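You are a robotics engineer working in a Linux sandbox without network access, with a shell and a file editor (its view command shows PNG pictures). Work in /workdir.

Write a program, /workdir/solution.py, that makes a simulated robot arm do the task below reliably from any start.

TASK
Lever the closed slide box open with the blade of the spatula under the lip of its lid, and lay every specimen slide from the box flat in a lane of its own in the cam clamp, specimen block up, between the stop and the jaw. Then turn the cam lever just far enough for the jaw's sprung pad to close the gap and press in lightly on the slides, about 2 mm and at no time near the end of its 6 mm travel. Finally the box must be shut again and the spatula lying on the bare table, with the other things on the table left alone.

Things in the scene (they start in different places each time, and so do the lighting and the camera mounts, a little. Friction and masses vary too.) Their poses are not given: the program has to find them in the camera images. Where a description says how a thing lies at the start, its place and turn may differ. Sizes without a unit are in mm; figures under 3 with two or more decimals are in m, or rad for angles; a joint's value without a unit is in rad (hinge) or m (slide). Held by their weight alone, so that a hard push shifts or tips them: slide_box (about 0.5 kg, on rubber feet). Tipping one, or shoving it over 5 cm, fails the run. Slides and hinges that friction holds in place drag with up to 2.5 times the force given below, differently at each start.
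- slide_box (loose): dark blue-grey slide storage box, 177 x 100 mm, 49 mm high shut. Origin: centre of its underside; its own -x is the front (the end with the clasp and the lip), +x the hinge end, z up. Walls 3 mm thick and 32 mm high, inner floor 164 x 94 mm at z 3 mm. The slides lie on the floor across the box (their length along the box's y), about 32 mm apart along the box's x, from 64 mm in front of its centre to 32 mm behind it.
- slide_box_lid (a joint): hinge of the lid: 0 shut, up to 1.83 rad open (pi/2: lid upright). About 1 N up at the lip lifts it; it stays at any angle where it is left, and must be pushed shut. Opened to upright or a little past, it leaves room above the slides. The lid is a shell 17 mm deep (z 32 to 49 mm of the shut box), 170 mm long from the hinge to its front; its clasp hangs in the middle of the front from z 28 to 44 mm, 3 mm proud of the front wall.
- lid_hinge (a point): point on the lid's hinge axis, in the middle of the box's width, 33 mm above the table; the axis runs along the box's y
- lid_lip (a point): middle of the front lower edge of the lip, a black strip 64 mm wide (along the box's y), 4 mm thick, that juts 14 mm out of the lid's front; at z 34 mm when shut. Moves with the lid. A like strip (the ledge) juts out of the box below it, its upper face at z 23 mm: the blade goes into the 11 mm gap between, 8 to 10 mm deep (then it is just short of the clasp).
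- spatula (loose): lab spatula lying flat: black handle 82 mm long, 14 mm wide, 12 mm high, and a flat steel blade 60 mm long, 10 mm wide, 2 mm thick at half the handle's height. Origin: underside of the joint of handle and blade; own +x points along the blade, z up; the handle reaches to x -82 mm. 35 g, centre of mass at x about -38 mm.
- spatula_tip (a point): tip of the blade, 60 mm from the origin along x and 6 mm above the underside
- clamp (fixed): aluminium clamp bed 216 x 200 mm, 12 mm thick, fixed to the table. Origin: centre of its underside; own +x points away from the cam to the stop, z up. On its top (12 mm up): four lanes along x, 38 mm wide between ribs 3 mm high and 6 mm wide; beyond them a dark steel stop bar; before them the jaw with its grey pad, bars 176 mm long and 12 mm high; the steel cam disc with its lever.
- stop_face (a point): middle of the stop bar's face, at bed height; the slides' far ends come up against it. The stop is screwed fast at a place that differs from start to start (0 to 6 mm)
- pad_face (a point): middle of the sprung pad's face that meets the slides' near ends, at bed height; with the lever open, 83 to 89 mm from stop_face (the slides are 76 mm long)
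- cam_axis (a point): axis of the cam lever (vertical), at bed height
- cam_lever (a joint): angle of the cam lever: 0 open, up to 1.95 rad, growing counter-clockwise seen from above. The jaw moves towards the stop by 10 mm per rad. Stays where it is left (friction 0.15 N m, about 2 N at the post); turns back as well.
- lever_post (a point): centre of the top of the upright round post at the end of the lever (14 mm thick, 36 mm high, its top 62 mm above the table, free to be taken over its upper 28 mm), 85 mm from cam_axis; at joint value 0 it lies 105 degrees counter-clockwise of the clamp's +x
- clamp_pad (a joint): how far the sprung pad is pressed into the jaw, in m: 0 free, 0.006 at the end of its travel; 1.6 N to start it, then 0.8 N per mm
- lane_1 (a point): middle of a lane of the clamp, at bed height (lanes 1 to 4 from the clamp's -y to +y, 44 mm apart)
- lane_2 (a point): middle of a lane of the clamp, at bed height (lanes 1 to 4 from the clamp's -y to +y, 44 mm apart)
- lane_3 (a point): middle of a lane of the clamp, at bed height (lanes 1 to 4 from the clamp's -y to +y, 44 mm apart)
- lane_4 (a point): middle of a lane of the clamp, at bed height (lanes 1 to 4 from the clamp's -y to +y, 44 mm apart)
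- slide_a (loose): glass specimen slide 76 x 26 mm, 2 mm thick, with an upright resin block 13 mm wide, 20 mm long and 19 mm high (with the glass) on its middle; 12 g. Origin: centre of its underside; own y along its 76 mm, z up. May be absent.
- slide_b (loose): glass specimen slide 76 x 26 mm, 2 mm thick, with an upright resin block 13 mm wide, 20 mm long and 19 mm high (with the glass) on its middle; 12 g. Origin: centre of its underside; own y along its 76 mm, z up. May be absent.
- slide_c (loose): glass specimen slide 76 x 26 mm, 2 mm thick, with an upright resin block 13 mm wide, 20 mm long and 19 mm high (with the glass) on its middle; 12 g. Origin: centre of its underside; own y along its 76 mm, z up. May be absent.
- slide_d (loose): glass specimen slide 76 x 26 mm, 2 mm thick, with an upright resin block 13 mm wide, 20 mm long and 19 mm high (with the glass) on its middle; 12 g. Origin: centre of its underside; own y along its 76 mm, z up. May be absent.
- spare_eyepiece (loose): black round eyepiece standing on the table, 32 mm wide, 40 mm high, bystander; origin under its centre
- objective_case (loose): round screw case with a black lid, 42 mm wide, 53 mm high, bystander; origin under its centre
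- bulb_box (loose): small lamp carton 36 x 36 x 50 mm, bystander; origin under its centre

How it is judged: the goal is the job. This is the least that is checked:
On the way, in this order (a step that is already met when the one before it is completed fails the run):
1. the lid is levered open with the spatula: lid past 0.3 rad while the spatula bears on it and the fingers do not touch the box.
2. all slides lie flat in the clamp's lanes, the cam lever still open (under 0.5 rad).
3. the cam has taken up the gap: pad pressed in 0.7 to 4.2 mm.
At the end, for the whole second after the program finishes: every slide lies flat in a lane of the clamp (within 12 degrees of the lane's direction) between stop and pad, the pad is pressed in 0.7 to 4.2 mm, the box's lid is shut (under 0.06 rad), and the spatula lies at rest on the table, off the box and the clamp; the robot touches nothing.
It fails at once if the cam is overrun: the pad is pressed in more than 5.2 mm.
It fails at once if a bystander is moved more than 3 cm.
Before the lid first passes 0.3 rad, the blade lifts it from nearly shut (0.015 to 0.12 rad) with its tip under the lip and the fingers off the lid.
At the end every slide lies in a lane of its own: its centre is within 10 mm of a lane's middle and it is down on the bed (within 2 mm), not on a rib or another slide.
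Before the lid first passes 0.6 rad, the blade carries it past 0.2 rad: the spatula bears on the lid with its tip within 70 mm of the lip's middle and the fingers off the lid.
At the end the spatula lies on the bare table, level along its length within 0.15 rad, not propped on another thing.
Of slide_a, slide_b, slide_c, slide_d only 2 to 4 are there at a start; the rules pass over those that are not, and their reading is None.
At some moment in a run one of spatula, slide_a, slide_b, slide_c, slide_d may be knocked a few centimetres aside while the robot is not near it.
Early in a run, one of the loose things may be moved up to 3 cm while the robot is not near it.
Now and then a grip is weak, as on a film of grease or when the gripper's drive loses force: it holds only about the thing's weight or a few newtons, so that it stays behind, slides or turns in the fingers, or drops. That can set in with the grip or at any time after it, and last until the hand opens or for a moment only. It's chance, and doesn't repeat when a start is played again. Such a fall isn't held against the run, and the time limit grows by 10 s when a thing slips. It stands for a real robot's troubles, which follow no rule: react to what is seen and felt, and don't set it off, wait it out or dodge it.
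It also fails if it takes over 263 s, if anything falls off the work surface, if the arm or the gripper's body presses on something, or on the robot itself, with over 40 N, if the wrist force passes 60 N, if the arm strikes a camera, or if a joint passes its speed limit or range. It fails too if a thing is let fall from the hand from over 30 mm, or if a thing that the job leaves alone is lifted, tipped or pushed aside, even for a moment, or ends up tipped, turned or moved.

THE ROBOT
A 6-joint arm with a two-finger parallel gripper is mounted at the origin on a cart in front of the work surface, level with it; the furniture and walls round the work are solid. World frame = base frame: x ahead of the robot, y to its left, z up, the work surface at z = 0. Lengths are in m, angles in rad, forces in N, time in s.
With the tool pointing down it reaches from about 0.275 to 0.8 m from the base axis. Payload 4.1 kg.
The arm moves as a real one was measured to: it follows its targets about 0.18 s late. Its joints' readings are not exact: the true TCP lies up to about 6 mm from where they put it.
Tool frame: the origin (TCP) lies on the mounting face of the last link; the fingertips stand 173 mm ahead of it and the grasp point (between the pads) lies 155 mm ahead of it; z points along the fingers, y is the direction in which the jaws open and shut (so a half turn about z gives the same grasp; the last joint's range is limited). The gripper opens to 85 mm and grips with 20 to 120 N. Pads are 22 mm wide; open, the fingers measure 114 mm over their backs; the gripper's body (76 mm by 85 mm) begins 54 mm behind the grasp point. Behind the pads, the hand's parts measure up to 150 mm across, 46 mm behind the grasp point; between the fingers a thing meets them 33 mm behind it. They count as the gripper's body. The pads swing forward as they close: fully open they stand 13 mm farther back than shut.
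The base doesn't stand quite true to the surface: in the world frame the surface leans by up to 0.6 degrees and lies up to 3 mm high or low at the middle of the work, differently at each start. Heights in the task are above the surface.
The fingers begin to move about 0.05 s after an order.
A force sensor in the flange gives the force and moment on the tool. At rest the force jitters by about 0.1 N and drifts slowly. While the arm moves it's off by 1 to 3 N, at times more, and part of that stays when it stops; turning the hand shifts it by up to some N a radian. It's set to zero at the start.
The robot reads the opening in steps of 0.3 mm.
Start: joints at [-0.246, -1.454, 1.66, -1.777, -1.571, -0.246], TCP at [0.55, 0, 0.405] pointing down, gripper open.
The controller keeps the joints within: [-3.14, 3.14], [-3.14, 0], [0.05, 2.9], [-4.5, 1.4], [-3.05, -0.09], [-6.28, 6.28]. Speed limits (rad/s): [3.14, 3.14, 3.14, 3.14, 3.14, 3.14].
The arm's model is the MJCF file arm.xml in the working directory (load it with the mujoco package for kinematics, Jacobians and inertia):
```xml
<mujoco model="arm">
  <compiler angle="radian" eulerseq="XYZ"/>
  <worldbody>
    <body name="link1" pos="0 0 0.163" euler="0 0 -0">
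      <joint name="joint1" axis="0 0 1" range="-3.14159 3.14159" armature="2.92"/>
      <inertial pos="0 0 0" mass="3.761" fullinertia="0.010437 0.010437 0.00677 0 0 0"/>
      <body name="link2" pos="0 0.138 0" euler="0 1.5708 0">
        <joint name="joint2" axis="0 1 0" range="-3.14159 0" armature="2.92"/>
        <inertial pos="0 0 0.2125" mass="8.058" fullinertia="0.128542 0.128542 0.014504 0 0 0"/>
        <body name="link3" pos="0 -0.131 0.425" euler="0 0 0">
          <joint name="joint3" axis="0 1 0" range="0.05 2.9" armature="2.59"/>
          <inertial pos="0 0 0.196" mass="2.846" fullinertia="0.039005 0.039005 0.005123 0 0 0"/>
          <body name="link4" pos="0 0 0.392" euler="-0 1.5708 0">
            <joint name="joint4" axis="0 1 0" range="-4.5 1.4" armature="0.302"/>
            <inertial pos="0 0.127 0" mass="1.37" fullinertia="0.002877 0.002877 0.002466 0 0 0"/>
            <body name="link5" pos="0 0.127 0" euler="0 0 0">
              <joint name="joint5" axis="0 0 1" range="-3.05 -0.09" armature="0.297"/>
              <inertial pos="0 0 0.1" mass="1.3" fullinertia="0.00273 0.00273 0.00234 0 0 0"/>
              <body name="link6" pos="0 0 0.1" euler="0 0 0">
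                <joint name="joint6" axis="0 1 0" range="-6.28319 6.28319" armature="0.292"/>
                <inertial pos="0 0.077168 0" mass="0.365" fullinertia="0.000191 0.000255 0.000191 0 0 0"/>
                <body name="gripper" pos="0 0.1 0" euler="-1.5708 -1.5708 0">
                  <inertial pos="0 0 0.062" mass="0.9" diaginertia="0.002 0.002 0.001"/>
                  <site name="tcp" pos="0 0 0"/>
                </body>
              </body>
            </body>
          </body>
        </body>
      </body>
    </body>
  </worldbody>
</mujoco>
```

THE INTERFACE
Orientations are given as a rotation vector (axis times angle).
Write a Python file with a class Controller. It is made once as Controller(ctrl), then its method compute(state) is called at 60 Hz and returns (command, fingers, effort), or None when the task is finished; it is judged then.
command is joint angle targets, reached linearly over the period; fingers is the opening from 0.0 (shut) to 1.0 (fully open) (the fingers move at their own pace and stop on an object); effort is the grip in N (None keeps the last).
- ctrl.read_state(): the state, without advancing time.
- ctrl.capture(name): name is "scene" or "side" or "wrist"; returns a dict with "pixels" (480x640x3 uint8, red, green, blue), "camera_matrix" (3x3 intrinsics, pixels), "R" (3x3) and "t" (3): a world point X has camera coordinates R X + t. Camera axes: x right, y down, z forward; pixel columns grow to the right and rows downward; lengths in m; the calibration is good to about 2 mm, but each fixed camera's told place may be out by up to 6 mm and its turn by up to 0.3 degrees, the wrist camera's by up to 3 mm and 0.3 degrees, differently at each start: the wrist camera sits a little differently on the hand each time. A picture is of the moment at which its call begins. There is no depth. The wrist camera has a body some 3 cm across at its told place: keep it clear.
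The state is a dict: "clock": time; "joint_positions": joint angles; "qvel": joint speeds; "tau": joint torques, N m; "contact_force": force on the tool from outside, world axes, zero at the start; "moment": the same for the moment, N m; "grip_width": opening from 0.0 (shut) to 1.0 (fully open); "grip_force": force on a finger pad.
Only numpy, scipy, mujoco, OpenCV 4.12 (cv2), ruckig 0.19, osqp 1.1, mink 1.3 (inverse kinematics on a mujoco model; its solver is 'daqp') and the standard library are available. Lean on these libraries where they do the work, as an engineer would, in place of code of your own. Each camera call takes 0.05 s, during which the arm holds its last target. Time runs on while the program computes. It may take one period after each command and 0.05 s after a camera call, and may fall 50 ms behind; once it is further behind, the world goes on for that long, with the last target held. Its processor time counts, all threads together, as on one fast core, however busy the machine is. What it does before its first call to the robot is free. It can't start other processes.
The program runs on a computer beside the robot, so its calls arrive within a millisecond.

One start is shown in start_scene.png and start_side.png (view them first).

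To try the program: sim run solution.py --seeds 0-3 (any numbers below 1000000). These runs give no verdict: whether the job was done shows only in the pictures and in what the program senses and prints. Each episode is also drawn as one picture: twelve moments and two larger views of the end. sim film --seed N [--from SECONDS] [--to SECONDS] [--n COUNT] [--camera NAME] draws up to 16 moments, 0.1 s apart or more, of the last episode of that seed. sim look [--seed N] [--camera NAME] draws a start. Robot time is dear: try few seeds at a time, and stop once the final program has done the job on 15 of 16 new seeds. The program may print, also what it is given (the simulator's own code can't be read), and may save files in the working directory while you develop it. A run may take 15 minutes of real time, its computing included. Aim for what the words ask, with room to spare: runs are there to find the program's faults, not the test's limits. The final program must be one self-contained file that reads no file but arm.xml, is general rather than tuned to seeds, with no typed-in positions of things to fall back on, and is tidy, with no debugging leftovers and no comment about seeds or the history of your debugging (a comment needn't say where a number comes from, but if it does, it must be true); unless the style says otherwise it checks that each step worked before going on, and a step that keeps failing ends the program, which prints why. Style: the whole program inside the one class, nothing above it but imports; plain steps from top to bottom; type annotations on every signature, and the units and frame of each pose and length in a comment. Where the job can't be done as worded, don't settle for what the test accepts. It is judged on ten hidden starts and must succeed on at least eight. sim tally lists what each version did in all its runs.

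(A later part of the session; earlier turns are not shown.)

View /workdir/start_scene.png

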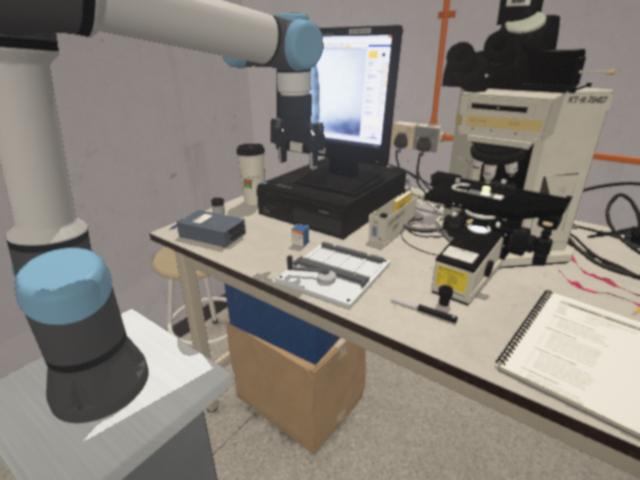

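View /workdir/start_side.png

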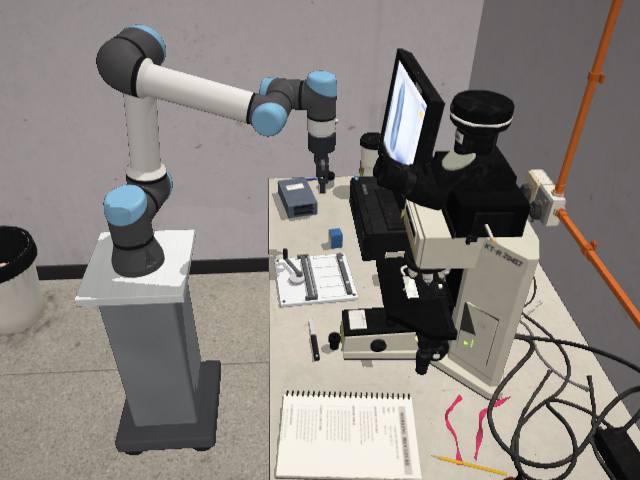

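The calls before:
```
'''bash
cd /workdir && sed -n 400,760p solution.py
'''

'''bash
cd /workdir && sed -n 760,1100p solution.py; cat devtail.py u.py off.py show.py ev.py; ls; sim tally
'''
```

```text

    def inspect_clamp(self) -> Steps:
        """Notes the lanes in which a slide lies well; returns the poses of the other slides in sight."""
        view = yield from self.measure_clamp()
        self.filled, strays = set(), []
        for slide in self.find_slides(view, self.clamp[2] + self.BED):
            x, y, _ = self.within(self.clamp, slide[:3])
            lane = self.LANES[np.argmin(np.abs(np.subtract(self.LANES, y)))]
            askew = abs(self.nearest(slide[3] - self.clamp[3] - np.pi / 2, 0.0, np.pi))  # rad
            print("#on clamp", round(x - self.lane_middle(), 1), round(y - lane, 1), round(askew, 3))
            end_room = max((self.clamp[6] - self.pad_face(self.clamp) - self.SLIDE_LENGTH) / 2, 0.0)  # mm
            if abs(y - lane) + 33.0 * askew < 7.0 and askew < 0.14 and abs(x - self.lane_middle()) < end_room + 2.0:
                self.filled.add(lane)
            else:
                strays.append(slide)
        return strays

    def seek_slide(self) -> Steps:
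        """Searches the way from the box to the clamp for a dropped slide and returns its rough pose."""
        ends = np.array([self.at(self.box, [-90, 0, 0]), self.at(self.clamp, [30, 60, 0])])  # mm, world frame
        for share in (0.5, 0.1, 0.9):
            point = ends[0] + share * (ends[1] - ends[0])
            view = yield from self.look(point, self.box[3] + np.pi, 290.0)
            for slide in self.find_slides(view, point[2] + 8.0):
                x, y, _ = self.within(self.clamp, slide[:3])
                if all(np.hypot(x - self.lane_middle(), y - lane) > 14.0 for lane in self.filled):
                    return slide
        raise self.Setback("a slide is missing")

    def transfer(self, slide: np.ndarray) -> Steps:
        """Takes the slide in this pose by the ends of its block and lays it in a free lane."""
        x, y, _ = self.within(self.box, slide[:3])
        in_box = abs(x) < 76.0 and abs(y) < 25.0
        if not in_box:
            slide = yield from self.measure_slide(slide)
        yaw = self.nearest(slide[3], self.box[3] + np.pi, np.pi)
        pitches = np.linspace(0.0, 0.45, 7)  # leaning the hand keeps it off the lid
        poses = [np.r_[slide[:2], slide[2] + 2.0 + 11.0 * pitch, yaw, pitch, 0.0] for pitch in pitches]
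        spheres = self.hand_spheres(self.BLOCK + 10.0)
        room = self.clearance(poses, spheres[spheres[:, 2] > 45.0], self.obstacles() + self.box_parts())
        best = self.roomiest(room, 10.0 * pitches, 6.0)
        print("#slide", slide, pitches[best], room[best])
        self.rest = self.lifted(poses[best], 3.0)
        yield from self.grasp(poses[best], self.BLOCK, 25.0, 3.0, feel=not in_box)
        lane = next((lane for lane in self.LANES if lane not in self.filled), self.LANES[0])
        place = self.at(self.clamp, [self.lane_middle(), lane, self.BED + 5.0 + 11.0 * pitches[best]])
        yield from self.lay_down(np.r_[place, self.clamp[3] - np.pi / 2, pitches[best], 0.0], self.CARRY + 5.0)

    def measure_slide(self, rough: np.ndarray) -> Steps:
        """Returns the pose of a stray slide that lies near this pose at an unknown height, from two pictures."""
        yaw = self.nearest(rough[3], self.box[3] + np.pi, np.pi)
        views = []
        for side in (-35.0, 35.0):  # mm, slide frame y
            views.append((yield from self.look(self.at(rough, [0, side, 0]), yaw, 240.0)))
        results = []
        for level in rough[2] + np.arange(-16.0, 48.0, 8.0):  # mm, world z
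            for slide in self.find_slides(views[0], level):
                if np.linalg.norm(slide[:2] - rough[:2]) < 30.0:
                    results.append(self.fit([self.yellowed(v) for v in views], self.slide_shape, slide, [3, 3, 5, 0.1, 0, 0]))
        slide, match = self.best_of(results)
        print("#stray", slide, match)
        if match < 0.4:
            raise self.Setback("a stray slide does not look as expected")
        return slide

    def measure_clamp(self) -> Steps:
        """Measures the clamp, its stop, its lever and its pad; returns the picture."""
        view = yield from self.look(self.at(self.clamp, [10, 5, self.BED]), self.clamp[3] - np.pi / 2, 305.0)
        clamp, _ = self.fit([view], self.clamp_shape, self.clamp, [5, 5, 3, 0.05, 0.01, 0.01, 3, 0, 0])
        levers = np.arange(0.0, 1.96, 0.015)
        supports = [self.support([view], self.lever_shape, np.r_[clamp[:7], lever, 0.0], 2.0) for lever in levers]
        clamp[7] = levers[np.argmax(supports)]
        clamp[8] = max(self.overlap(clamp), 0.0)
        clamp, match = self.fit([view], self.clamp_shape, clamp, [2, 2, 2, 0.02, 0.005, 0.005, 2, 0.02, 1], 4.0)
        print("#clamp", clamp, match, max(supports), self.overlap(clamp))
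        if match < 0.55 or max(supports) < 0.45:
            raise self.Setback("the clamp does not look as expected")
        self.clamp = clamp
        return view

    def pad_face(self, clamp: np.ndarray) -> float:
        """Where the pad's face would be if it were free (mm, clamp frame x)."""
        return self.PAD_FACE + self.JAW_RATE * clamp[7]

    def overlap(self, clamp: np.ndarray) -> float:
        """How far (mm) a slide against the stop presses the pad in; negative while there is a gap."""
        return self.pad_face(clamp) + self.SLIDE_LENGTH - clamp[6]

    def lane_middle(self) -> float:
        """Halfway between pad and stop (mm, clamp frame x)."""
        return (self.pad_face(self.clamp) - self.clamp[8] + self.clamp[6]) / 2

    def turn_cam(self, goal: float) -> Steps:
        """Cages the lever's post between the pads, without gripping it, and leads the lever to this angle."""
        slack = 1.2  # mm between the post and either pad
        arc = []
        for lever in np.linspace(self.clamp[7], goal + np.sign(goal - self.clamp[7]) * slack / 85.0, 40):
            post = self.CAM_AXIS + self.rotation([self.LEVER_ZERO + lever, 0, 0]) @ [85.0, 0.0, 42.0]  # mm, clamp frame
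            arc.append(np.r_[self.at(self.clamp, post), self.clamp[3] + self.LEVER_ZERO + lever - np.pi, 0.0, 0.0])
        self.opening, self.effort = 28.0, 20.0
        yield from self.travel(self.lifted(arc[0], 26.0))
        yield from self.move(arc[0], 25.0, 5.0)
        yield from self.set_fingers(14.0 + 2 * slack)
        yield from self.move(arc, 90.0, 14.0)
        yield from self.wait(0.3)
        yield from self.set_fingers(28.0)
        yield from self.rise(self.CARRY)

    # ---------------------------------------------------------------- gripping

    def grasp(self, floor: np.ndarray, size: float, effort: float, gap: float, feel: bool = True) -> Steps:
        """Grips a thing `size` mm wide with `effort` N and lifts it. The fingertips stay `gap` mm above the hand
        pose `floor`, whose height is found by touch if `feel` is set."""
        self.opening, self.effort = size + 10.0, 20.0
        yield from self.travel(self.lifted(floor, 28.0))
        yield from self.set_fingers(size + 10.0)
        yield from self.move(self.lifted(floor, 5.0 if feel else gap), 25.0, 5.0)
        if feel and (yield from self.feel_down(8.0)):
            print("#touch", self.pose[2] - floor[2])
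            yield from self.follow(self.lifted(self.pose, gap), 20.0, 40.0)
        yield from self.set_fingers(0.0)
        width = self.width()
        if abs(width - size) > 3.0:
            yield from self.set_fingers(min(max(width, size) + 8.0, self.FULL_OPENING))
            raise self.Setback(f"the fingers closed to {width:.0f} mm, not to {size:.0f} mm")
        self.held, self.effort = size, effort
        yield from self.wait(0.15)
        yield from self.rise(max(self.CARRY, self.pose[2] + 20.0))

    def lay_down(self, place: np.ndarray, height: float) -> Steps:
        """Carries the held thing at `height` (mm, world z), lowers it at hand pose `place` until it bears, lets go."""
        yield from self.travel(self.lifted(place, 26.0), height)
        self.effort = 20.0
        if (yield from self.follow(self.lifted(place, 2.5), 25.0, 8.0)):
            yield from self.feel_down(5.0)
        elif self.pose[2] > place[2] + 14.0:
            raise self.Setback("something is in the way of laying it down")
        print("#laid", self.pose[2] - place[2])
        size, self.held = self.held, 0.0
        yield from self.set_fingers(size + 10.0)
        yield from self.rise(self.CARRY)

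    def feel_down(self, depth: float, force: float = 2.5) -> Steps:
        """Lowers the hand slowly by up to `depth` mm; returns whether it met something with `force` N."""
        yield from self.wait(0.15)
        return not (yield from self.follow(self.lifted(self.pose, -depth), 5.0, force))

    def set_fingers(self, opening: float) -> Steps:
        """Moves the pads to `opening` mm apart and waits until they are there or have stopped on something."""
        self.opening = opening
        before = np.inf
        while abs(self.width() - opening) > 0.8 and abs(self.width() - before) > 0.4:
            before = self.width()
            yield from self.wait(0.2)

    def width(self) -> float:
        """The measured opening, mm."""
        return self.state["grip_width"] * self.FULL_OPENING

    # ---------------------------------------------------------------- moving

    def travel(self, goal: np.ndarray, height: float = CARRY) -> Steps:
        """Goes to a hand pose by way of up, across at no less than `height` (mm, world z) and clear of the lid,
        and down."""
        while True:
            above = np.r_[goal[:2], max(goal[2], height), self.nearest(goal[3], 0.0), goal[4:]]
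            way = np.linspace(self.lifted(self.pose, max(height - self.pose[2], 0.0)), above, 15)
            if self.clears_lid(way):
                break
            height += 20.0
        yield from self.rise(height)
        yield from self.move(way)
        yield from self.move(goal, 200.0)

    def clears_lid(self, poses: Sequence[np.ndarray]) -> bool:
        """Whether the hand, as wide open as it is or is about to be, clears the box in all these poses."""
        spheres = self.hand_spheres(max(self.width(), self.opening))
        return self.clearance(poses, spheres, self.box_parts()).min() > 3.0

    def rise(self, height: float) -> Steps:
        """Goes straight up to `height` (mm, world z) if the hand is lower."""
        yield from self.move(self.lifted(self.pose, max(height - self.pose[2], 0.0)), 170.0, 30.0)

    def move(self, path: Any, speed: float = 320.0, force: float = 14.0) -> Steps:
        """As `follow`, where meeting something is a setback."""
        if not (yield from self.follow(path, speed, force)):
            raise self.Setback("the hand met something")

    def follow(self, path: Any, speed: float, force: float) -> Steps:
        """Leads the hand through one or more poses at up to `speed` mm/s. Stops and returns False when the force on
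        it changes by `force` N; more is allowed as the hand turns, which shifts the sensor's zero."""
        knots = np.vstack([self.pose, path])
        knots[:, 3] = np.unwrap(knots[:, 3])
        strides = np.diff(knots, axis=0) * [1, 1, 1, 180, 250, 250]  # mm, a turn counting as a length
        along = np.r_[0.0, np.cumsum(np.linalg.norm(strides, axis=1) + 1e-6)]
        if along[-1] < 0.01:
            return True
        limits, profile = ruckig.InputParameter(1), ruckig.Trajectory(1)
        limits.target_position = [along[-1]]
        limits.max_velocity, limits.max_acceleration, limits.max_jerk = [speed], [1000.0], [8000.0]
        ruckig.Ruckig(1).calculate(limits, profile)
        resting = np.array(self.state["contact_force"])
        for tick in range(1, round((profile.duration + 0.13) * self.RATE)):
            distance = profile.at_time(min(tick / self.RATE, profile.duration))[0][0]
            self.aim(np.array([np.interp(distance, along, column) for column in knots.T]))
            yield
            turned = np.abs(self.pose[3:] - knots[0, 3:]).sum()
            if np.linalg.norm(self.state["contact_force"] - resting) > force + 8.0 * turned:
                self.aim(self.hand_pose())
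                return False
            if self.width() < self.held - 6.0:
                self.held = 0.0
                raise self.Setback("it slipped out of the fingers")
        return True

    def aim(self, pose: np.ndarray) -> None:
        """Sets the joint targets for a hand pose close to the last one."""
        self.pose = pose
        axes = self.rotation(pose[3:]) @ self.FLIP
        tcp = (pose[:3] - self.FINGERTIP * axes[:, 2]) / 1e3  # m, world frame
        self.task.set_target(mink.SE3.from_rotation_and_translation(mink.SO3.from_matrix(axes), tcp))
        for _ in range(2):
            self.target.integrate_inplace(mink.solve_ik(self.target, [self.task], 1.0, "daqp"), 1.0)

    def hand_pose(self) -> np.ndarray:
        """The hand's pose by the joints' readings."""
        self.actual.update(np.array(self.state["joint_positions"]))
        tcp = self.actual.get_transform_frame_to_world("tcp", "site")
        axes = tcp.rotation().as_matrix() @ self.FLIP
        yaw, pitch, roll = Rotation.from_matrix(axes).as_euler("ZYX")
        origin = tcp.translation() * 1e3 - self.FINGERTIP * axes[:, 2]  # mm, world frame
        return np.r_[origin, self.nearest(yaw, self.pose[3]), pitch, roll]

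    def wait(self, seconds: float) -> Steps:
        """Holds the targets."""
        for _ in range(round(seconds * self.RATE)):
            yield

    # ---------------------------------------------------------------- room for the hand

    def obstacles(self) -> list[Body]:
        """Furniture, bystanders and the clamp's upstanding parts (mm, world frame)."""
        furniture = [(self.block(*ranges), self.DARK) for ranges in self.FURNITURE]
        return furniture + sum(self.bystanders.values(), []) + self.placed(self.clamp_shape, self.clamp)

    def box_parts(self) -> list[Body]:
        """The box with its lid as last measured (mm, world frame)."""
        return self.placed(self.box_shape, self.box)

    def not_bare_table(self) -> list[Body]:
        """Low places on which the spatula must not lie (mm, world frame)."""
        bed = self.at(self.clamp, self.block((-108, 108), (-100, 100), (0, self.BED)))
        return [(points, self.DARK) for points in [bed] + [self.block(*r) for r in self.OFF_TABLE]] + self.box_parts()

    @staticmethod
    def hand_spheres(opening: float) -> np.ndarray:
        """Spheres (x, y, z, radius; mm, hand frame) that fill the hand and its camera at an opening in mm."""
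        pad = opening / 2
        finger = [(pad + 3, 5, 5), (pad + 5, 14, 7), (pad + 7, 25, 10), (pad + 13, 38, 11), (pad + 22, 51, 11),
                  (pad / 2 + 39, 70, 12), (56, 90, 13)]
        fingers = [(x, side * y, z, radius) for y, z, radius in finger for x in (-6, 6) for side in (-1, 1)]
        return np.array(fingers + [(0, 0, 110, 44), (0, 0, 170, 44), (84, -16, 143, 22)], float)

    @staticmethod
    def spatula_spheres() -> np.ndarray:
        """Spheres (x, y, z, radius; mm, spatula frame) that fill the spatula."""
        return np.array([(x, 0, 6, 8) for x in range(-76, 57, 6)], float)

    def clearance(self, poses: Sequence[np.ndarray], spheres: np.ndarray, obstacles: list[Body]) -> np.ndarray:
        """For each pose, the least room (mm) between spheres given in its frame and the obstacles, each of which
        counts as solid from its top down to the table."""
        centres = np.vstack([self.at(pose, spheres[:, :3]) for pose in poses])  # mm, world frame
        gaps = np.min([np.maximum(self.outside(cv2.convexHull(np.float32(points[:, :2]))[:, 0], centres[:, :2]),
                                  centres[:, 2] - points[:, 2].max()) for points, _ in obstacles], axis=0)
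        return (gaps.reshape(len(poses), -1) - spheres[:, 3]).min(axis=1)

    def roomiest(self, room: np.ndarray, costs: Sequence[float], enough: float) -> int:
        """Index of the option with the most room (mm, counted up to `enough`) less its cost (mm)."""
        if room.max() < 0.0:
            raise self.Setback("there is no room for the hand")
        return int(np.argmax(np.where(room < 0.0, -np.inf, np.minimum(room, enough) - costs)))

    # ---------------------------------------------------------------- what things look like (mm, own frame)

    def clamp_shape(self, joints: np.ndarray) -> list[Body]:
        """Stop, jaw, pad, the jaw's guides, the stop's knobs, the bed's screws and the lever."""
        stop, lever, pad = joints
        face = self.PAD_FACE + self.JAW_RATE * lever
        bodies = [(self.block((stop, stop + 14.2), (-88, 88), (12, 23.5), 0.9), self.DARK),
                  (self.block((face - 26, face - 14), (-88, 88), (12, 23.5), 0.9), self.DARK),
                  (self.block((face - pad - 8, face - pad), (-86, 86), (12, 23.5), 0.9), self.DARK)]
        for side in (-1, 1):
            bodies += [(self.block((-39, -5), (89 * side, 96 * side), (12, 24.6), 0.9), self.DARK),
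                       (self.post(stop + 7.1, 50 * side, 4.9, (26,)), self.LIGHT),
                       (self.post(-98, 90 * side, 4.4, (12, 14)), self.DARK),
                       (self.post(98, 90 * side, 4.4, (12, 14)), self.DARK)]
        return bodies + self.lever_shape(joints)

    def lever_shape(self, joints: np.ndarray) -> list[Body]:
        """The lever's post, arm and hub, in the clamp's frame."""
        parts = [self.post(85, 0, 7, (27, 62)), self.block((0, 85), (-6, 6), (27, 30)), self.post(0, 0, 9, (24, 33))]
        axes = self.rotation([self.LEVER_ZERO + joints[1], 0, 0])
        return [(points @ axes.T + self.CAM_AXIS, self.DARK) for points in parts]

    def box_shape(self, joints: np.ndarray) -> list[Body]:
        """Base and ledge, lid and lip, and the lid's label while it faces up."""
        base = [(self.block((-85, 85), (-50, 50), (1, 32), 0.6), self.DARK),
                (self.block((-99, -85), (-32, 32), (19, 23)), self.DARK)]
        lid = [(self.block((-85, 85), (-50, 50), (32, 49), 0.6), self.DARK),
               (self.block((-99, -85), (-32, 32), (34, 38)), self.DARK)]
        if joints[0] < 0.9:
            label = self.block((-15.2, 15.2), (-30.3, 30.3), (49,)) @ self.rotation([0.052, 0, 0]).T + [30.3, 0, 0]
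            lid.append((label, self.LIGHT))
        axes = self.rotation([0, joints[0], 0])
        return base + [((points - self.HINGE) @ axes.T + self.HINGE, tone) for points, tone in lid]

    def spatula_shape(self, joints: np.ndarray) -> list[Body]:
        """The handle and the bright dot at its rear end."""
        return [(self.block((-81.6, -0.6), (-6.9, 6.9), (0, 12), 1.5), self.DARK),
                (self.post(-74.5, 0, 2.7, (12,)), self.LIGHT)]

    def spatula_ends_shape(self, joints: np.ndarray) -> list[Body]:
        """The blade and the dot, which tell the spatula's ends apart."""
        return [(self.block((0, 60), (-5, 5), (5, 7)), self.EITHER), self.spatula_shape(joints)[1]]

    def slide_shape(self, joints: np.ndarray) -> list[Body]:
        """The glass and its label, lighter or darker than what is round them, the label's print and the block."""
        return [(self.block((-13, 13), (-38, 38), (0, 2)), self.EITHER),
                (self.block((-11, 11), (-36.4, -20), (2,)), self.EITHER),
                (self.block((3.6, 8), (-32.7, -22.3), (2,)), self.DARK)] + self.specimen_shape(joints)

    def specimen_shape(self, joints: np.ndarray) -> list[Body]:
        """The bright foot and core of a slide's block."""
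        return [(self.block((-6.7, 6.7), (-10, 10), (2, 5), 0.8), self.LIGHT),
                (self.block((-4.8, 4.8), (-7.7, 7.7), (2, 19)), self.LIGHT)]

    def carton_shape(self, joints: np.ndarray) -> list[Body]:
        """The lamp carton."""
        return [(self.block((-18, 18), (-18, 18), (0, 50)), self.DARK)]

    def eyepiece_shape(self, joints: np.ndarray) -> list[Body]:
        """The spare eyepiece: a wide top on a narrower barrel."""
        return [(self.post(0, 0, 16, (24, 40)), self.DARK), (self.post(0, 0, 12, (0, 24)), self.DARK)]

    def pads_shape(self, joints: np.ndarray) -> list[Body]:
        """The black pads of the fully open hand, in the hand's frame."""
        return [(self.block((-11.5, 10.7), (43 * side, 44.4 * side), (12.3, 50.3)), self.DARK) for side in (-1, 1)]

    @staticmethod
    def block(x: Sequence[float], y: Sequence[float], z: Sequence[float], bevel: float = 0.0) -> np.ndarray:
        """Corners of a block with these ranges and its edges bevelled (mm)."""
        corners = np.array(list(itertools.product(x, y, z)), float)
        inward = np.sign(corners.mean(axis=0) - corners) * bevel
        return np.vstack([corners + inward * (1 - axis) for axis in np.eye(3)]) if bevel else corners

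    @staticmethod
    def post(x: float, y: float, radius: float, levels: Sequence[float]) -> np.ndarray:
        """Corners of an upright round post: a ring at each level (mm)."""
        ring = x + 1j * y + radius * np.exp(2j * np.pi * np.arange(12) / 12)
        return np.vstack([np.c_[ring.real, ring.imag, np.full(12, level)] for level in levels])
```

```text

    # ---------------------------------------------------------------- taking pictures

    def calibrate_camera(self) -> Steps:
        """Finds the wrist camera's true place on the hand from where it sees the open pads."""
        yield from self.wait(0.1)
        self.camera_shift = np.zeros(3)
        view, hand = self.snap(), self.hand_pose()
        view.clear[:405] = 1
        seen, match = self.fit([view], self.pads_shape, hand, [2, 2, 2, 0, 0, 0], 16.0)
        if match < 0.6:
            raise self.Setback("the pads are not where the camera should see them")
        self.camera_shift = -self.within(hand, seen[:3])
        self.camera_place = self.within(seen, self.eye(view))
        print("#camera", self.camera_shift, match)

    def sweep(self) -> Steps:
        """Returns pictures of the whole work area."""
        views = []
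        for place in self.VIEWPOINTS:
            views.append((yield from self.view_from(np.r_[place, 0.0, 0.0, 0.0], 215.0)))
        return views

    def look(self, point: np.ndarray, yaw: float, height: float) -> Steps:
        """Returns a picture from `height` mm straight above a point (mm, world frame), or from higher if the lid is
        in the way. The hand leans so that the point lies midway between the fingers and the picture's top."""
        angles = [yaw, -0.15, 0.0]
        pose = np.r_[point + [0.0, 0.0, height] - self.rotation(angles) @ self.camera_place, angles]
        while not self.clears_lid([pose]):
            pose = self.lifted(pose, 20.0)
        return (yield from self.view_from(pose))

    def view_from(self, pose: np.ndarray, height: float = CARRY) -> Steps:
        """Returns a picture from a hand pose, reached at no less than `height` (mm, world z)."""
        yield from self.rise(height)
        if not self.held:
            self.opening = self.FULL_OPENING
        yield from self.travel(pose, height)
        yield from self.wait(0.2)
        return self.snap()

    def snap(self) -> View:
        """Takes a picture with the wrist camera."""
        shot = self.ctrl.capture("wrist")
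        offset = shot["t"] * 1e3 - shot["R"] @ self.rotation(self.pose[3:]) @ self.camera_shift  # mm, camera frame
        clear = np.zeros(shot["pixels"].shape[:2], np.uint8)
        if self.width() > 80.0:
            clear[:318], clear[:405, 182:388] = 1, 1
        else:
            clear[:288, :240], clear[:288, 325:] = 1, 1
        red = cv2.GaussianBlur(np.float32(shot["pixels"][..., 0]), (0, 0), 0.7)
        return self.View(shot["pixels"], red, clear, shot["camera_matrix"] @ np.c_[shot["R"], offset])

    # ---------------------------------------------------------------- finding things in pictures

    def find_spatula(self, views: list[View]) -> np.ndarray | None:
        """The spatula's rough pose, if it is in sight."""
        known = self.placed(self.clamp_shape, self.clamp) + self.box_parts()[1:4:2]
        spatula = self.find(views, self.spatula_shape, 10.0, self.black, known)
        if spatula is None:
            return None
        reverse = np.r_[self.at(spatula, [-82, 0, 0]), spatula[3] + np.pi, 0.0, 0.0]
        return self.best_of([(way, self.support(views, self.spatula_ends_shape, way)) for way in (spatula, reverse)])[0]

    def note_bystanders(self, views: list[View]) -> None:
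        """Updates the places of the bystanders that are in sight."""
        for shape, top, tint in ((self.carton_shape, 50.0, self.blue), (self.eyepiece_shape, 40.0, self.black)):
            thing = self.find(views, shape, top, tint, thickness=19)
            if thing is not None:
                print("#", shape.__name__, thing)
                self.bystanders[shape.__name__] = self.placed(shape, thing)

    def find_slides(self, view: View, level: float) -> list[np.ndarray]:
        """Poses of the upright slides in sight, taken to lie at `level` (mm, world z)."""
        view = self.yellowed(view)
        slides = []
        for centre in self.bright_spots(view, level + 3.0)[:8]:
            if any(np.all(np.abs(self.within(other, np.r_[centre, level])[:2]) < [15.0, 38.0]) for other in slides):
                continue
            slide, match = self.best_of([self.fit([view], self.slide_shape, guess, [2, 2, 0, 0.1, 0, 0], 6.0)
                                         for guess in self.slide_turns(view, np.r_[centre, level])])
            block = self.support([view], self.specimen_shape, slide, 2.0)
            print("#cand", slide[:4], round(match, 2), round(block, 2))
            if match > 0.45 and block > 0.5 and match + block > 1.2:
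                slides.append(slide)
        return slides

    def slide_turns(self, view: View, centre: np.ndarray) -> list[np.ndarray]:
        """The likeliest poses of an upright slide whose origin is at `centre` (mm, world frame)."""
        guesses = [np.r_[centre, yaw, 0.0, 0.0] for yaw in np.arange(-np.pi, np.pi, np.pi / 20)]
        return [guesses[i] for i in np.argsort([self.support([view], self.slide_shape, g, 4.0) for g in guesses])[-3:]]

    @staticmethod
    def yellowed(view: View) -> View:
        """The picture shaded so that the slides' yellowish white blocks are brightest in any light, and smoothed
        enough to hide the striped shadows on the glass."""
        shade = 2.0 * np.float32(view.pixels[..., 1]) - view.pixels[..., 2]
        return view._replace(shade=np.maximum(cv2.GaussianBlur(shade, (0, 0), 1.2) - 70.0, 0.0))

    def bright_spots(self, view: View, level: float) -> list[np.ndarray]:
        """Places (x, y; mm, world frame) at height `level` that look like a slide's block, the likeliest first:
        among the brightest in the picture, inside an evenly darker ring that would lie on the glass."""
        shade, clear = cv2.split(self.plan(view, np.dstack([view.shade, view.clear]), level, 1.0))
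        core = cv2.erode(shade, np.ones((7, 7)))
        rows, columns = np.nonzero((core > 0.75 * core.max()) & (cv2.erode(clear, np.ones((13, 13))) > 0.5))
        circle = 12.0 * np.exp(2j * np.pi * np.arange(16) / 16)  # mm
        ring = np.pad(shade, 12)[rows[:, None] + np.int32(12.5 + circle.imag), columns[:, None] + np.int32(12.5 + circle.real)]
        low, high = np.sort(ring, axis=1)[:, [3, 11]].T
        score = np.zeros_like(core)
        score[rows, columns] = np.maximum(core[rows, columns] - high - 0.5 * (high - low), 0.0)
        score = cv2.GaussianBlur(score, (0, 0), 2.0)
        peaks = np.nonzero((score == cv2.dilate(score, np.ones((21, 21)))) & (score > 2.0))
        print("#spots", np.sort(score[peaks])[::-1].round(0))
        return [self.WORK_AREA[0] + peak[::-1] for peak in sorted(zip(*peaks), key=score.__getitem__, reverse=True)]

    def plan(self, view: View, layers: np.ndarray, level: float, cell: float) -> np.ndarray:
        """Layers of a picture redrawn as a plan of the work area at `level` (mm, world z), in cells of `cell` mm;
        columns run along the world's x and rows along its y."""
        low, high = self.WORK_AREA
        plane = np.array([[cell, 0, low[0]], [0, cell, low[1]], [0, 0, level], [0, 0, 1]])
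        return cv2.warpPerspective(np.float32(layers), view.matrix @ plane, tuple(np.int32((high - low) / cell)),
                                   flags=cv2.WARP_INVERSE_MAP | cv2.INTER_LINEAR)

    @staticmethod
    def black(view: View) -> np.ndarray:
        """Pixels darker than a shadow on the table."""
        return view.pixels.max(axis=2) < 0.5 * np.percentile(view.shade[:318], 75)

    @staticmethod
    def blue(view: View) -> np.ndarray:
        """Pixels of a strong blue."""
        return view.pixels[..., 2] > 1.2 * view.shade + 8.0

    def find(self, views: list[View], shape: Shape, top: float, tint: Tint | None = None, known: Sequence[Body] = (),
             joints: Sequence[float] = (), play: Sequence[float] = (), thickness: int = 1) -> np.ndarray | None:
        """The rough pose of a thing whose top lies at `top` (mm, world z), or None if it is not in sight. `joints`
        are its likely joint values and `play` their spread; the other arguments are those of `edge_map`."""
        edges = self.edge_map(views, top, tint, thickness, known)
        results = []
        for pose in self.likely_poses(edges, shape(np.array(joints)))[:4]:
            results.append(self.fit(views, shape, np.r_[pose, joints], [5, 5, 3, 0.1, 0, 0, *play]))
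            if results[-1][1] > 0.75:
                break
        thing, match = self.best_of(results)
        print("#find", shape.__name__, [round(r[1], 2) for r in results])
        return thing if match > 0.55 else None

    def edge_map(self, views: list[View], level: float, tint: Tint | None, thickness: int,
                 known: Sequence[Body]) -> np.ndarray:
        """Plan of the work area at `level` (mm, world z), in cells of 2 mm, positive on the dark side of an edge.
        It leaves out `known` bodies and all but the patches, `thickness` pixels wide or more, that have the `tint`."""
        total, cover = 0.0, 0.0
        for view in views:
            usable = np.float32(view.clear)
            for points, _ in known:
                cv2.fillConvexPoly(usable, cv2.convexHull(np.int32(self.project(view, points))), 0.0)
            tinted = cv2.erode(np.float32(tint(view)) if tint else usable, np.ones((thickness,) * 2))
            layers = np.dstack([view.shade, cv2.erode(usable, np.ones((7, 7)), borderValue=0),
                                cv2.dilate(tinted, np.ones((thickness + 6,) * 2))])
            red, usable, tinted = cv2.split(self.plan(view, layers, level, 2.0))
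            slope = np.array(np.gradient(np.log(red + 10.0)))
            slope *= usable * tinted / (np.hypot(*slope) + 0.25)
            total += np.gradient(slope[0], axis=0) + np.gradient(slope[1], axis=1)
            cover += usable
        return cv2.GaussianBlur(total / np.maximum(cover, 1.0), (0, 0), 1.0)

    def likely_poses(self, edges: np.ndarray, bodies: list[Body]) -> list[np.ndarray]:
        """Poses at which the plan of these bodies (mm, own frame) best matches an edge map, the best first."""
        corners = np.vstack([points for points, _ in bodies])
        middle = (corners.min(axis=0) + corners.max(axis=0)) * [0.5, 0.5, 0.0]  # mm, own frame
        half = int(np.hypot(*(corners - middle)[:, :2].T).max() / 2.0) + 2  # cells
        yaws, scores = np.arange(-np.pi, np.pi, np.pi / 36), []
        for yaw in yaws:
            stamp = np.zeros((2 * half + 1, 2 * half + 1), np.float32)
            for points, tone in bodies:
                plan = ((points - middle) @ self.rotation([yaw, 0, 0]).T)[:, :2] / 2.0 + half
                cv2.fillConvexPoly(stamp, cv2.convexHull(np.int32(plan * 16)), float(tone == self.DARK), shift=4)
            scores.append(cv2.filter2D(edges, -1, stamp, borderType=cv2.BORDER_CONSTANT))
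        best, turn = np.max(scores, axis=0), yaws[np.argmax(scores, axis=0)]
        peaks = np.nonzero((best == cv2.dilate(best, np.ones((15, 15)))) & (best > max(0.4 * best.max(), 3.0)))
        poses = []
        for row, column in sorted(zip(*peaks), key=best.__getitem__, reverse=True):
            angles = [turn[row, column], 0.0, 0.0]
            centre = np.r_[self.WORK_AREA[0] + 2.0 * np.array([column, row]), 0.0]  # mm, world frame
            poses.append(np.r_[centre - self.rotation(angles) @ middle, angles])
        return poses

    def fit(self, views: list[View], shape: Shape, guess: np.ndarray, spread: Sequence[float],
            reach: float = 12.0) -> tuple[np.ndarray, float]:
        """Draws a thing's outline onto the edges within `reach` pixels of it, by reweighted Gauss-Newton steps.
        `spread` says how far each value of `guess` may be out (mm or rad; 0 holds it). Returns the pose with its
        joint values, and its support."""
        nudges = np.diag(np.array(spread, float))[np.flatnonzero(spread)]
        change = np.zeros(len(nudges))
        for span in [pixels for pixels in (16.0, 12.0, 8.0, 6.0, 4.0, 3.0, 2.0, 2.0) if pixels <= reach]:
            thing = guess + change @ nudges
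            bodies = self.placed(shape, thing)
            corners = np.vstack([points for points, _ in bodies])
            moved = [np.vstack([points for points, _ in self.placed(shape, thing + 0.01 * nudge)[:len(bodies)]])
                     for nudge in nudges]
            hessian, gradient = np.eye(len(nudges)), -change
            for view in views:
                blend, normals, tones = self.outline(view, bodies)
                pixels = self.project(view, corners)
                offsets = self.edge_offsets(view, blend @ pixels, normals, tones, span)
                flows = [blend @ (self.project(view, points) - pixels) / 0.01 for points in moved]
                found = np.isfinite(offsets)
                jacobian, offsets = np.einsum("ni,kni->nk", normals, flows)[found], offsets[found]
                weights = 1.0 / (span ** 2 / 4.0 + 4.0 * offsets ** 2)
                hessian = hessian + jacobian.T @ (jacobian * weights[:, None])
                gradient = gradient + jacobian.T @ (weights * offsets)
            change = change + np.linalg.solve(hessian, gradient)
        thing = guess + change @ nudges
        return thing, self.support(views, shape, thing)

    def support(self, views: list[View], shape: Shape, thing: np.ndarray, reach: float = 1.5) -> float:
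        """The share of a thing's visible outline that has an edge within about `reach` pixels."""
        bodies = self.placed(shape, thing)
        offsets = []
        for view in views:
            blend, normals, tones = self.outline(view, bodies)
            spots = blend @ self.project(view, np.vstack([points for points, _ in bodies]))
            offsets.extend(self.edge_offsets(view, spots, normals, tones, reach))
        return float(np.exp(-0.5 * (np.array(offsets) / reach) ** 2).sum() / (len(offsets) + 5))

    def outline(self, view: View, bodies: list[Body]) -> tuple[np.ndarray, np.ndarray, np.ndarray]:
        """Spots 4 pixels apart on the visible outline of bodies (mm, world frame). For each it returns the weights
        that blend it from the bodies' corners, the outward normal in the picture and the body's tone."""
        corners = self.project(view, np.vstack([points for points, _ in bodies]))
        samples, hulls, first = [], [], 0
        for index, (points, tone) in enumerate(bodies):
            hull = first + cv2.convexHull(np.float32(corners[first:first + len(points)]), returnPoints=False)[:, 0]
            hulls.append(corners[hull])
            first += len(points)
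            for a, b in zip(hull, np.roll(hull, -1)):
                count = min(int(np.hypot(*(corners[a] - corners[b])) / 4.0 + 0.7), 150)
                samples += [(a, b, i, count, tone, index) for i in range(count)]
        a, b, place, count, tones, owners = np.array(samples, int).reshape(-1, 6).T
        blend, rows = np.zeros((len(a), len(corners))), np.arange(len(a))
        blend[rows, a], blend[rows, b] = 1.0 - (place + 0.5) / count, (place + 0.5) / count
        spots, along = blend @ corners, corners[b] - corners[a]
        normals = along[:, ::-1] * [1, -1] / np.linalg.norm(along, axis=1, keepdims=True)
        u, v = np.clip(spots, 0, [639, 479]).astype(int).T
        seen = (view.clear[v, u] > 0) & (u > 3) & (u < 636) & (v > 3)
        for index, hull in enumerate(hulls):
            merges = (tones * bodies[index][1] > 0) & (owners != index)
            seen &= ~merges | (self.outside(hull, spots + 1.5 * normals) > 0.5)
        return blend[seen], normals[seen], tones[seen]

    @staticmethod
    def edge_offsets(view: View, spots: np.ndarray, normals: np.ndarray, tones: np.ndarray, reach: float) -> np.ndarray:
        """Pixels along each normal from its spot to the clearest edge of its tone within `reach`; inf for none."""
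        if not len(spots):
            return np.zeros(0)
        steps = np.arange(-reach - 1.0, reach + 1.01, 0.5)
        grid = np.float32(spots[:, None] + steps[:, None] * normals[:, None])
        level = cv2.remap(view.shade, grid[..., 0], grid[..., 1], cv2.INTER_CUBIC, borderMode=cv2.BORDER_REPLICATE)
        rise = level[:, 2:] - level[:, :-2]
        rise = np.where(tones[:, None] == 0, np.abs(rise), rise * tones[:, None])
        contrast = (rise / (level[:, 2:] + level[:, :-2] + 60.0))[:, 1:-1]
        peak = (rise[:, 1:-1] >= rise[:, 2:]) & (rise[:, 1:-1] > rise[:, :-2])
        score = peak * contrast * np.exp(-0.5 * (steps[2:-2] / reach) ** 2)
        rows, best = np.arange(len(spots)), score.argmax(axis=1)
        before, at, after = (rise[rows, best + i] for i in range(3))
        offsets = steps[best + 2] + 0.25 * (before - after) / np.minimum(before - 2 * at + after, -1e-6)
        return np.where(score[rows, best] > 0.016, offsets, np.inf)

    @staticmethod
    def best_of(results: list[tuple[np.ndarray, float]]) -> tuple[np.ndarray, float]:
        """The (pose, support) with the most support; no support if there is none."""
        return results[np.argmax([match for _, match in results])] if results else (np.zeros(6), 0.0)

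    # ---------------------------------------------------------------- geometry

    @staticmethod
    def eye(view: View) -> np.ndarray:
        """Where the camera was (mm, world frame)."""
        return -np.linalg.solve(view.matrix[:, :3], view.matrix[:, 3])

    @staticmethod
    def project(view: View, points: np.ndarray) -> np.ndarray:
        """Pixels of points (mm, world frame)."""
        rays = points @ view.matrix[:, :3].T + view.matrix[:, 3]
        return rays[:, :2] / np.maximum(rays[:, 2:], 20.0)

    @staticmethod
    def outside(hull: np.ndarray, spots: np.ndarray) -> np.ndarray:
        """How far plane spots lie outside a convex polygon (in its units); negative inside it."""
        normals = (np.roll(hull, -1, axis=0) - hull)[:, ::-1] * [1, -1]
        normals = normals / (np.linalg.norm(normals, axis=1, keepdims=True) + 1e-9)
        return (spots @ normals.T - (normals * hull).sum(axis=1)).max(axis=1)

    def placed(self, shape: Shape, thing: np.ndarray) -> list[Body]:
        """A thing's parts (mm, world frame) for its pose and joint values."""
        axes = self.rotation(thing[3:6])
        return [(points @ axes.T + thing[:3], tone) for points, tone in shape(thing[6:])]

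    def at(self, pose: np.ndarray, points: Any) -> np.ndarray:
        """Points (mm) from a pose's frame into the world frame."""
        return np.asarray(points, float) @ self.rotation(pose[3:6]).T + pose[:3]

    def within(self, pose: np.ndarray, points: np.ndarray) -> np.ndarray:
        """Points (mm) from the world frame into a pose's frame."""
        return (points - pose[:3]) @ self.rotation(pose[3:6])

    @staticmethod
    def lifted(pose: np.ndarray, height: float) -> np.ndarray:
        """A hand pose moved up the world's z by `height` mm."""
        return pose + [0.0, 0.0, height, 0.0, 0.0, 0.0]

    @staticmethod
    def rotation(angles: Any) -> np.ndarray:
        """The rotation matrix of (yaw, pitch, roll)."""
        return Rotation.from_euler("ZYX", angles).as_matrix()

    @staticmethod
    def nearest(angle: float, reference: float, period: float = 2 * np.pi) -> float:
        """The angle, give or take whole periods, that is closest to the reference."""
        return reference + (angle - reference + period / 2) % period - period / 2


import pickle, os, traceback, time, sys
np.set_printoptions(precision=3, suppress=True, linewidth=170)
Base = Controller
class Controller(Base):
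    def __init__(self, ctrl):
        super().__init__(ctrl); self.keep = []; self.out = None
    def emit(self, *a):
        pickle.dump(a, self.out); self.out.flush()
    def snap(self):
        v = super().snap(); f = sys._getframe(1)
        while f.f_code.co_name in ('look','view_from'): f = f.f_back
        self.keep.append(v.pixels)
        self.emit('shot', dict(t=self.state['clock'], who=f.f_code.co_name, pixels=v.pixels, matrix=v.matrix, clear=v.clear, pose=self.pose.copy(), id=id(v.pixels), bodies=[]))
        return v
    def fit(self, views, shape, guess, spread, *a, **k):
        r = super().fit(views, shape, guess, spread, *a, **k)
        self.emit('fit', [id(v.pixels) for v in views], (shape.__name__, r[0], r[1], self.placed(shape, r[0])))
        return r
    def compute(self, state):
        if self.out is None:
            key = int(1e5 * abs(self.ctrl.capture('scene')['t'][0])); print('key', key)
            self.out = open(f'runs/{key}.run', 'wb')
        self.emit('log', np.r_[state['clock'], self.pose, state['contact_force'], state['grip_width'] * 85, state['grip_force'], state['joint_positions']])
        try: return super().compute(state)
        except Exception: print(traceback.format_exc())
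import pickle,cv2,numpy as np,sys
np.set_printoptions(precision=4,suppress=True,linewidth=160)
def load(f):
    o,log=pickle.load(open(f,'rb')); return {c['tag']:c for c in o},log
def proj(c,X):
    x=(np.asarray(X)@c['R'].T+c['t'])@c['camera_matrix'].T; return x[...,:2]/x[...,2:]
def back(c,uv,z):
    d=c['R'].T@np.linalg.solve(c['camera_matrix'],np.r_[uv,1.]); o=-c['R'].T@c['t']; return o+d*(z-o[2])/d[2]
def zoom(im,x0,y0,w,h,k,gamma=0.6):
    z=cv2.resize(im[y0:y0+h,x0:x0+w,::-1],None,fx=k,fy=k,interpolation=cv2.INTER_NEAREST)
    return (255*(z/255.)**gamma).astype(np.uint8)
def grid(ims,nc):
    h=max(i.shape[0] for i in ims); w=max(i.shape[1] for i in ims)
    ims=[cv2.copyMakeBorder(i,0,h-i.shape[0],0,w-i.shape[1],cv2.BORDER_CONSTANT) for i in ims]
    while len(ims)%nc: ims.append(ims[0]*0)
    return np.vstack([np.hstack(ims[i:i+nc]) for i in range(0,len(ims),nc)])
def ortho(c,x,y,yaw,z,hw,hh,res):
    """image columns = own x, rows = -own y"""
    ca,sa=np.cos(yaw),np.sin(yaw)
    A=np.array([[ca*res,sa*res,x-hw*ca-hh*sa],[sa*res,-ca*res,y-hw*sa+hh*ca],[0,0,z]])
    H=c['camera_matrix']@(c['R']@A+np.outer(c['t'],[0,0,1]))
    return cv2.warpPerspective(c['pixels'],H,(int(2*hw/res),int(2*hh/res)),flags=cv2.WARP_INVERSE_MAP|cv2.INTER_CUBIC)
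def ruled(im,hw,hh,res,step=0.01):
    im=np.ascontiguousarray(im[...,::-1]); o=im.copy()
    for k in range(-30,31):
        u=int(round((hw+k*step)/res)); v=int(round((hh-k*step)/res))
        cv2.line(o,(u,0),(u,5000),(0,0,255),1); cv2.line(o,(0,v),(5000,v),(0,0,255),1)
        cv2.putText(im,str(int(k*step*1000)),(u,12),0,.4,(255,0,0)); cv2.putText(im,str(int(k*step*1000)),(0,v),0,.4,(255,0,0))
    return cv2.addWeighted(im,.8,o,.2,0)
def run(key):
    f=open(f'runs/{key}.run','rb'); shots=[]; log=[]
    while True:
        try: a=pickle.load(f)
        except Exception: break
        if a[0]=='shot': shots.append(a[1])
        elif a[0]=='log': log.append(a[1])
        else:
            for s in shots:
                if s['id'] in a[1]: s['bodies'].append(a[2])
    return shots,np.array(log)
from u import *
import glob,time,solution
C=solution.Controller(None)
def mk(s): return C.View(s['pixels'],cv2.GaussianBlur(s['pixels'][...,0].astype(np.float32),(0,0),.7),s['clear'],s['matrix'])
def shots(f): return pickle.load(open(f,'rb'))[0]
from u import *
shots,log=run(sys.argv[1])
sel=[int(a) for a in sys.argv[2].split(',')] if len(sys.argv)>2 and sys.argv[2]!='all' else range(len(shots))
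k=float(sys.argv[3]) if len(sys.argv)>3 else .75
ims=[]
for i in sel:
    s=shots[i]; im=cv2.resize((255*(s['pixels'][:420,:,::-1]/255.)**.8).astype(np.uint8),None,fx=k,fy=k,interpolation=cv2.INTER_AREA if k<1 else cv2.INTER_CUBIC)
    if len(sys.argv)<5:
      for name,x,m,B in s['bodies']:
        for v,_ in B:
            r=v@s['matrix'][:,:3].T+s['matrix'][:,3]; u=r[:,:2]/np.maximum(r[:,2:],20)
            cv2.polylines(im,[(cv2.convexHull(((u+.5)*k-.5).astype(np.float32))*16).astype(np.int32)],1,(0,255,0) if m>.55 else (0,0,255),1,cv2.LINE_AA,4)
    cv2.putText(im,f"{i} {s['t']:.0f}s {s['who']}",(3,14),0,.5,(255,0,255),1); ims.append(im)
cv2.imwrite('a.png',grid(ims,int(3.01/k)))
from off import *
import io,contextlib,re
for f in sorted(glob.glob('runs/'+(sys.argv[1] if len(sys.argv)>1 else 'A')+'*.run')):
    S,_=run(f[5:-4]); print(f); last=None
    for i,s in enumerate(S):
        if s['who']=='measure_box': bz=s['bodies'][-1][1][2]
        if s['who'] in('measure_clamp','inspect_box') and i>5:
            z=[b for b in s['bodies'] if b[0]=='clamp_shape'][-1][1][2]+12 if s['who']=='measure_clamp' else bz+3
            o=io.StringIO(); t=time.time()
            with contextlib.redirect_stdout(o): r=C.find_slides(mk(s),z)
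            c=re.findall(r'\] ([\d.]+) ([\d.]+)',o.getvalue()); line=(s['who'],len(r))
            print(i,s['who'][-5:],len(r),o.getvalue().split('\n')[0][7:],' '.join(a+'/'+b for a,b in c),'yaw',[round(float(x[3]%np.pi),3) for x in r],'%.2f'%(time.time()-t))
a.png
arm.xml
b.png
bun.py
data
dev.py
dev2.py
devextra.py
devtail.py
ev.py
ex2.py
fing.py
mont.py
off.py
out_2.txt
out_3.txt
out_4.txt
out_5.txt
pics
probe0.py
probe1.py
probe2.py
runs
show.py
solution.py
start_scene.png
start_side.png
t.py
t2.py
u.py
v.py
v1.py
versions 1-1: 1 runs
version 2, probe1.py: 3 runs, on seeds 0-2; peak wrist force 2 N, highest fall 0 mm, largest shift of a thing to be left alone 0 mm
version 3, probe2.py: 3 runs, on seeds 0-2; peak wrist force 19 N, highest fall 0 mm, largest shift of a thing to be left alone 0 mm
version 4, dev.py: 1 runs, on seeds 1; peak wrist force 1 N, highest fall 0 mm, largest shift of a thing to be left alone 0 mm
version 5, dev.py: 1 runs, on seeds 1; peak wrist force 1 N, highest fall 0 mm, largest shift of a thing to be left alone 0 mm
version 6, dev2.py: 9 runs, on seeds 3-11; peak wrist force 1 N, highest fall 0 mm, largest shift of a thing to be left alone 0 mm
version 7, dev.py: 1 runs, on seeds 1; peak wrist force 1 N, highest fall 0 mm, largest shift of a thing to be left alone 0 mm
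version 8, dev.py: 1 runs, on seeds 1; peak wrist force 45 N, highest fall 0 mm, largest shift of a thing to be left alone 0 mm
version 9, dev.py: 1 runs, on seeds 1; peak wrist force 8 N, highest fall 0 mm, largest shift of a thing to be left alone 0 mm
version 10, dev.py: 2 runs, on seeds 0,4; peak wrist force 55 N, highest fall 52 mm, largest shift of a thing to be left alone 0 mm
version 11, dev.py: 2 runs, on seeds 0,4; peak wrist force 45 N, highest fall 727 mm, largest shift of a thing to be left alone 0 mm
version 12, dev.py: 1 runs, on seeds 0; peak wrist force 55 N, highest fall 0 mm, largest shift of a thing to be left alone 0 mm
version 13, dev.py: 5 runs, on seeds 0,2-5; peak wrist force 54 N, highest fall 0 mm, largest shift of a thing to be left alone 0 mm
The program as it stands hasn't run.
```

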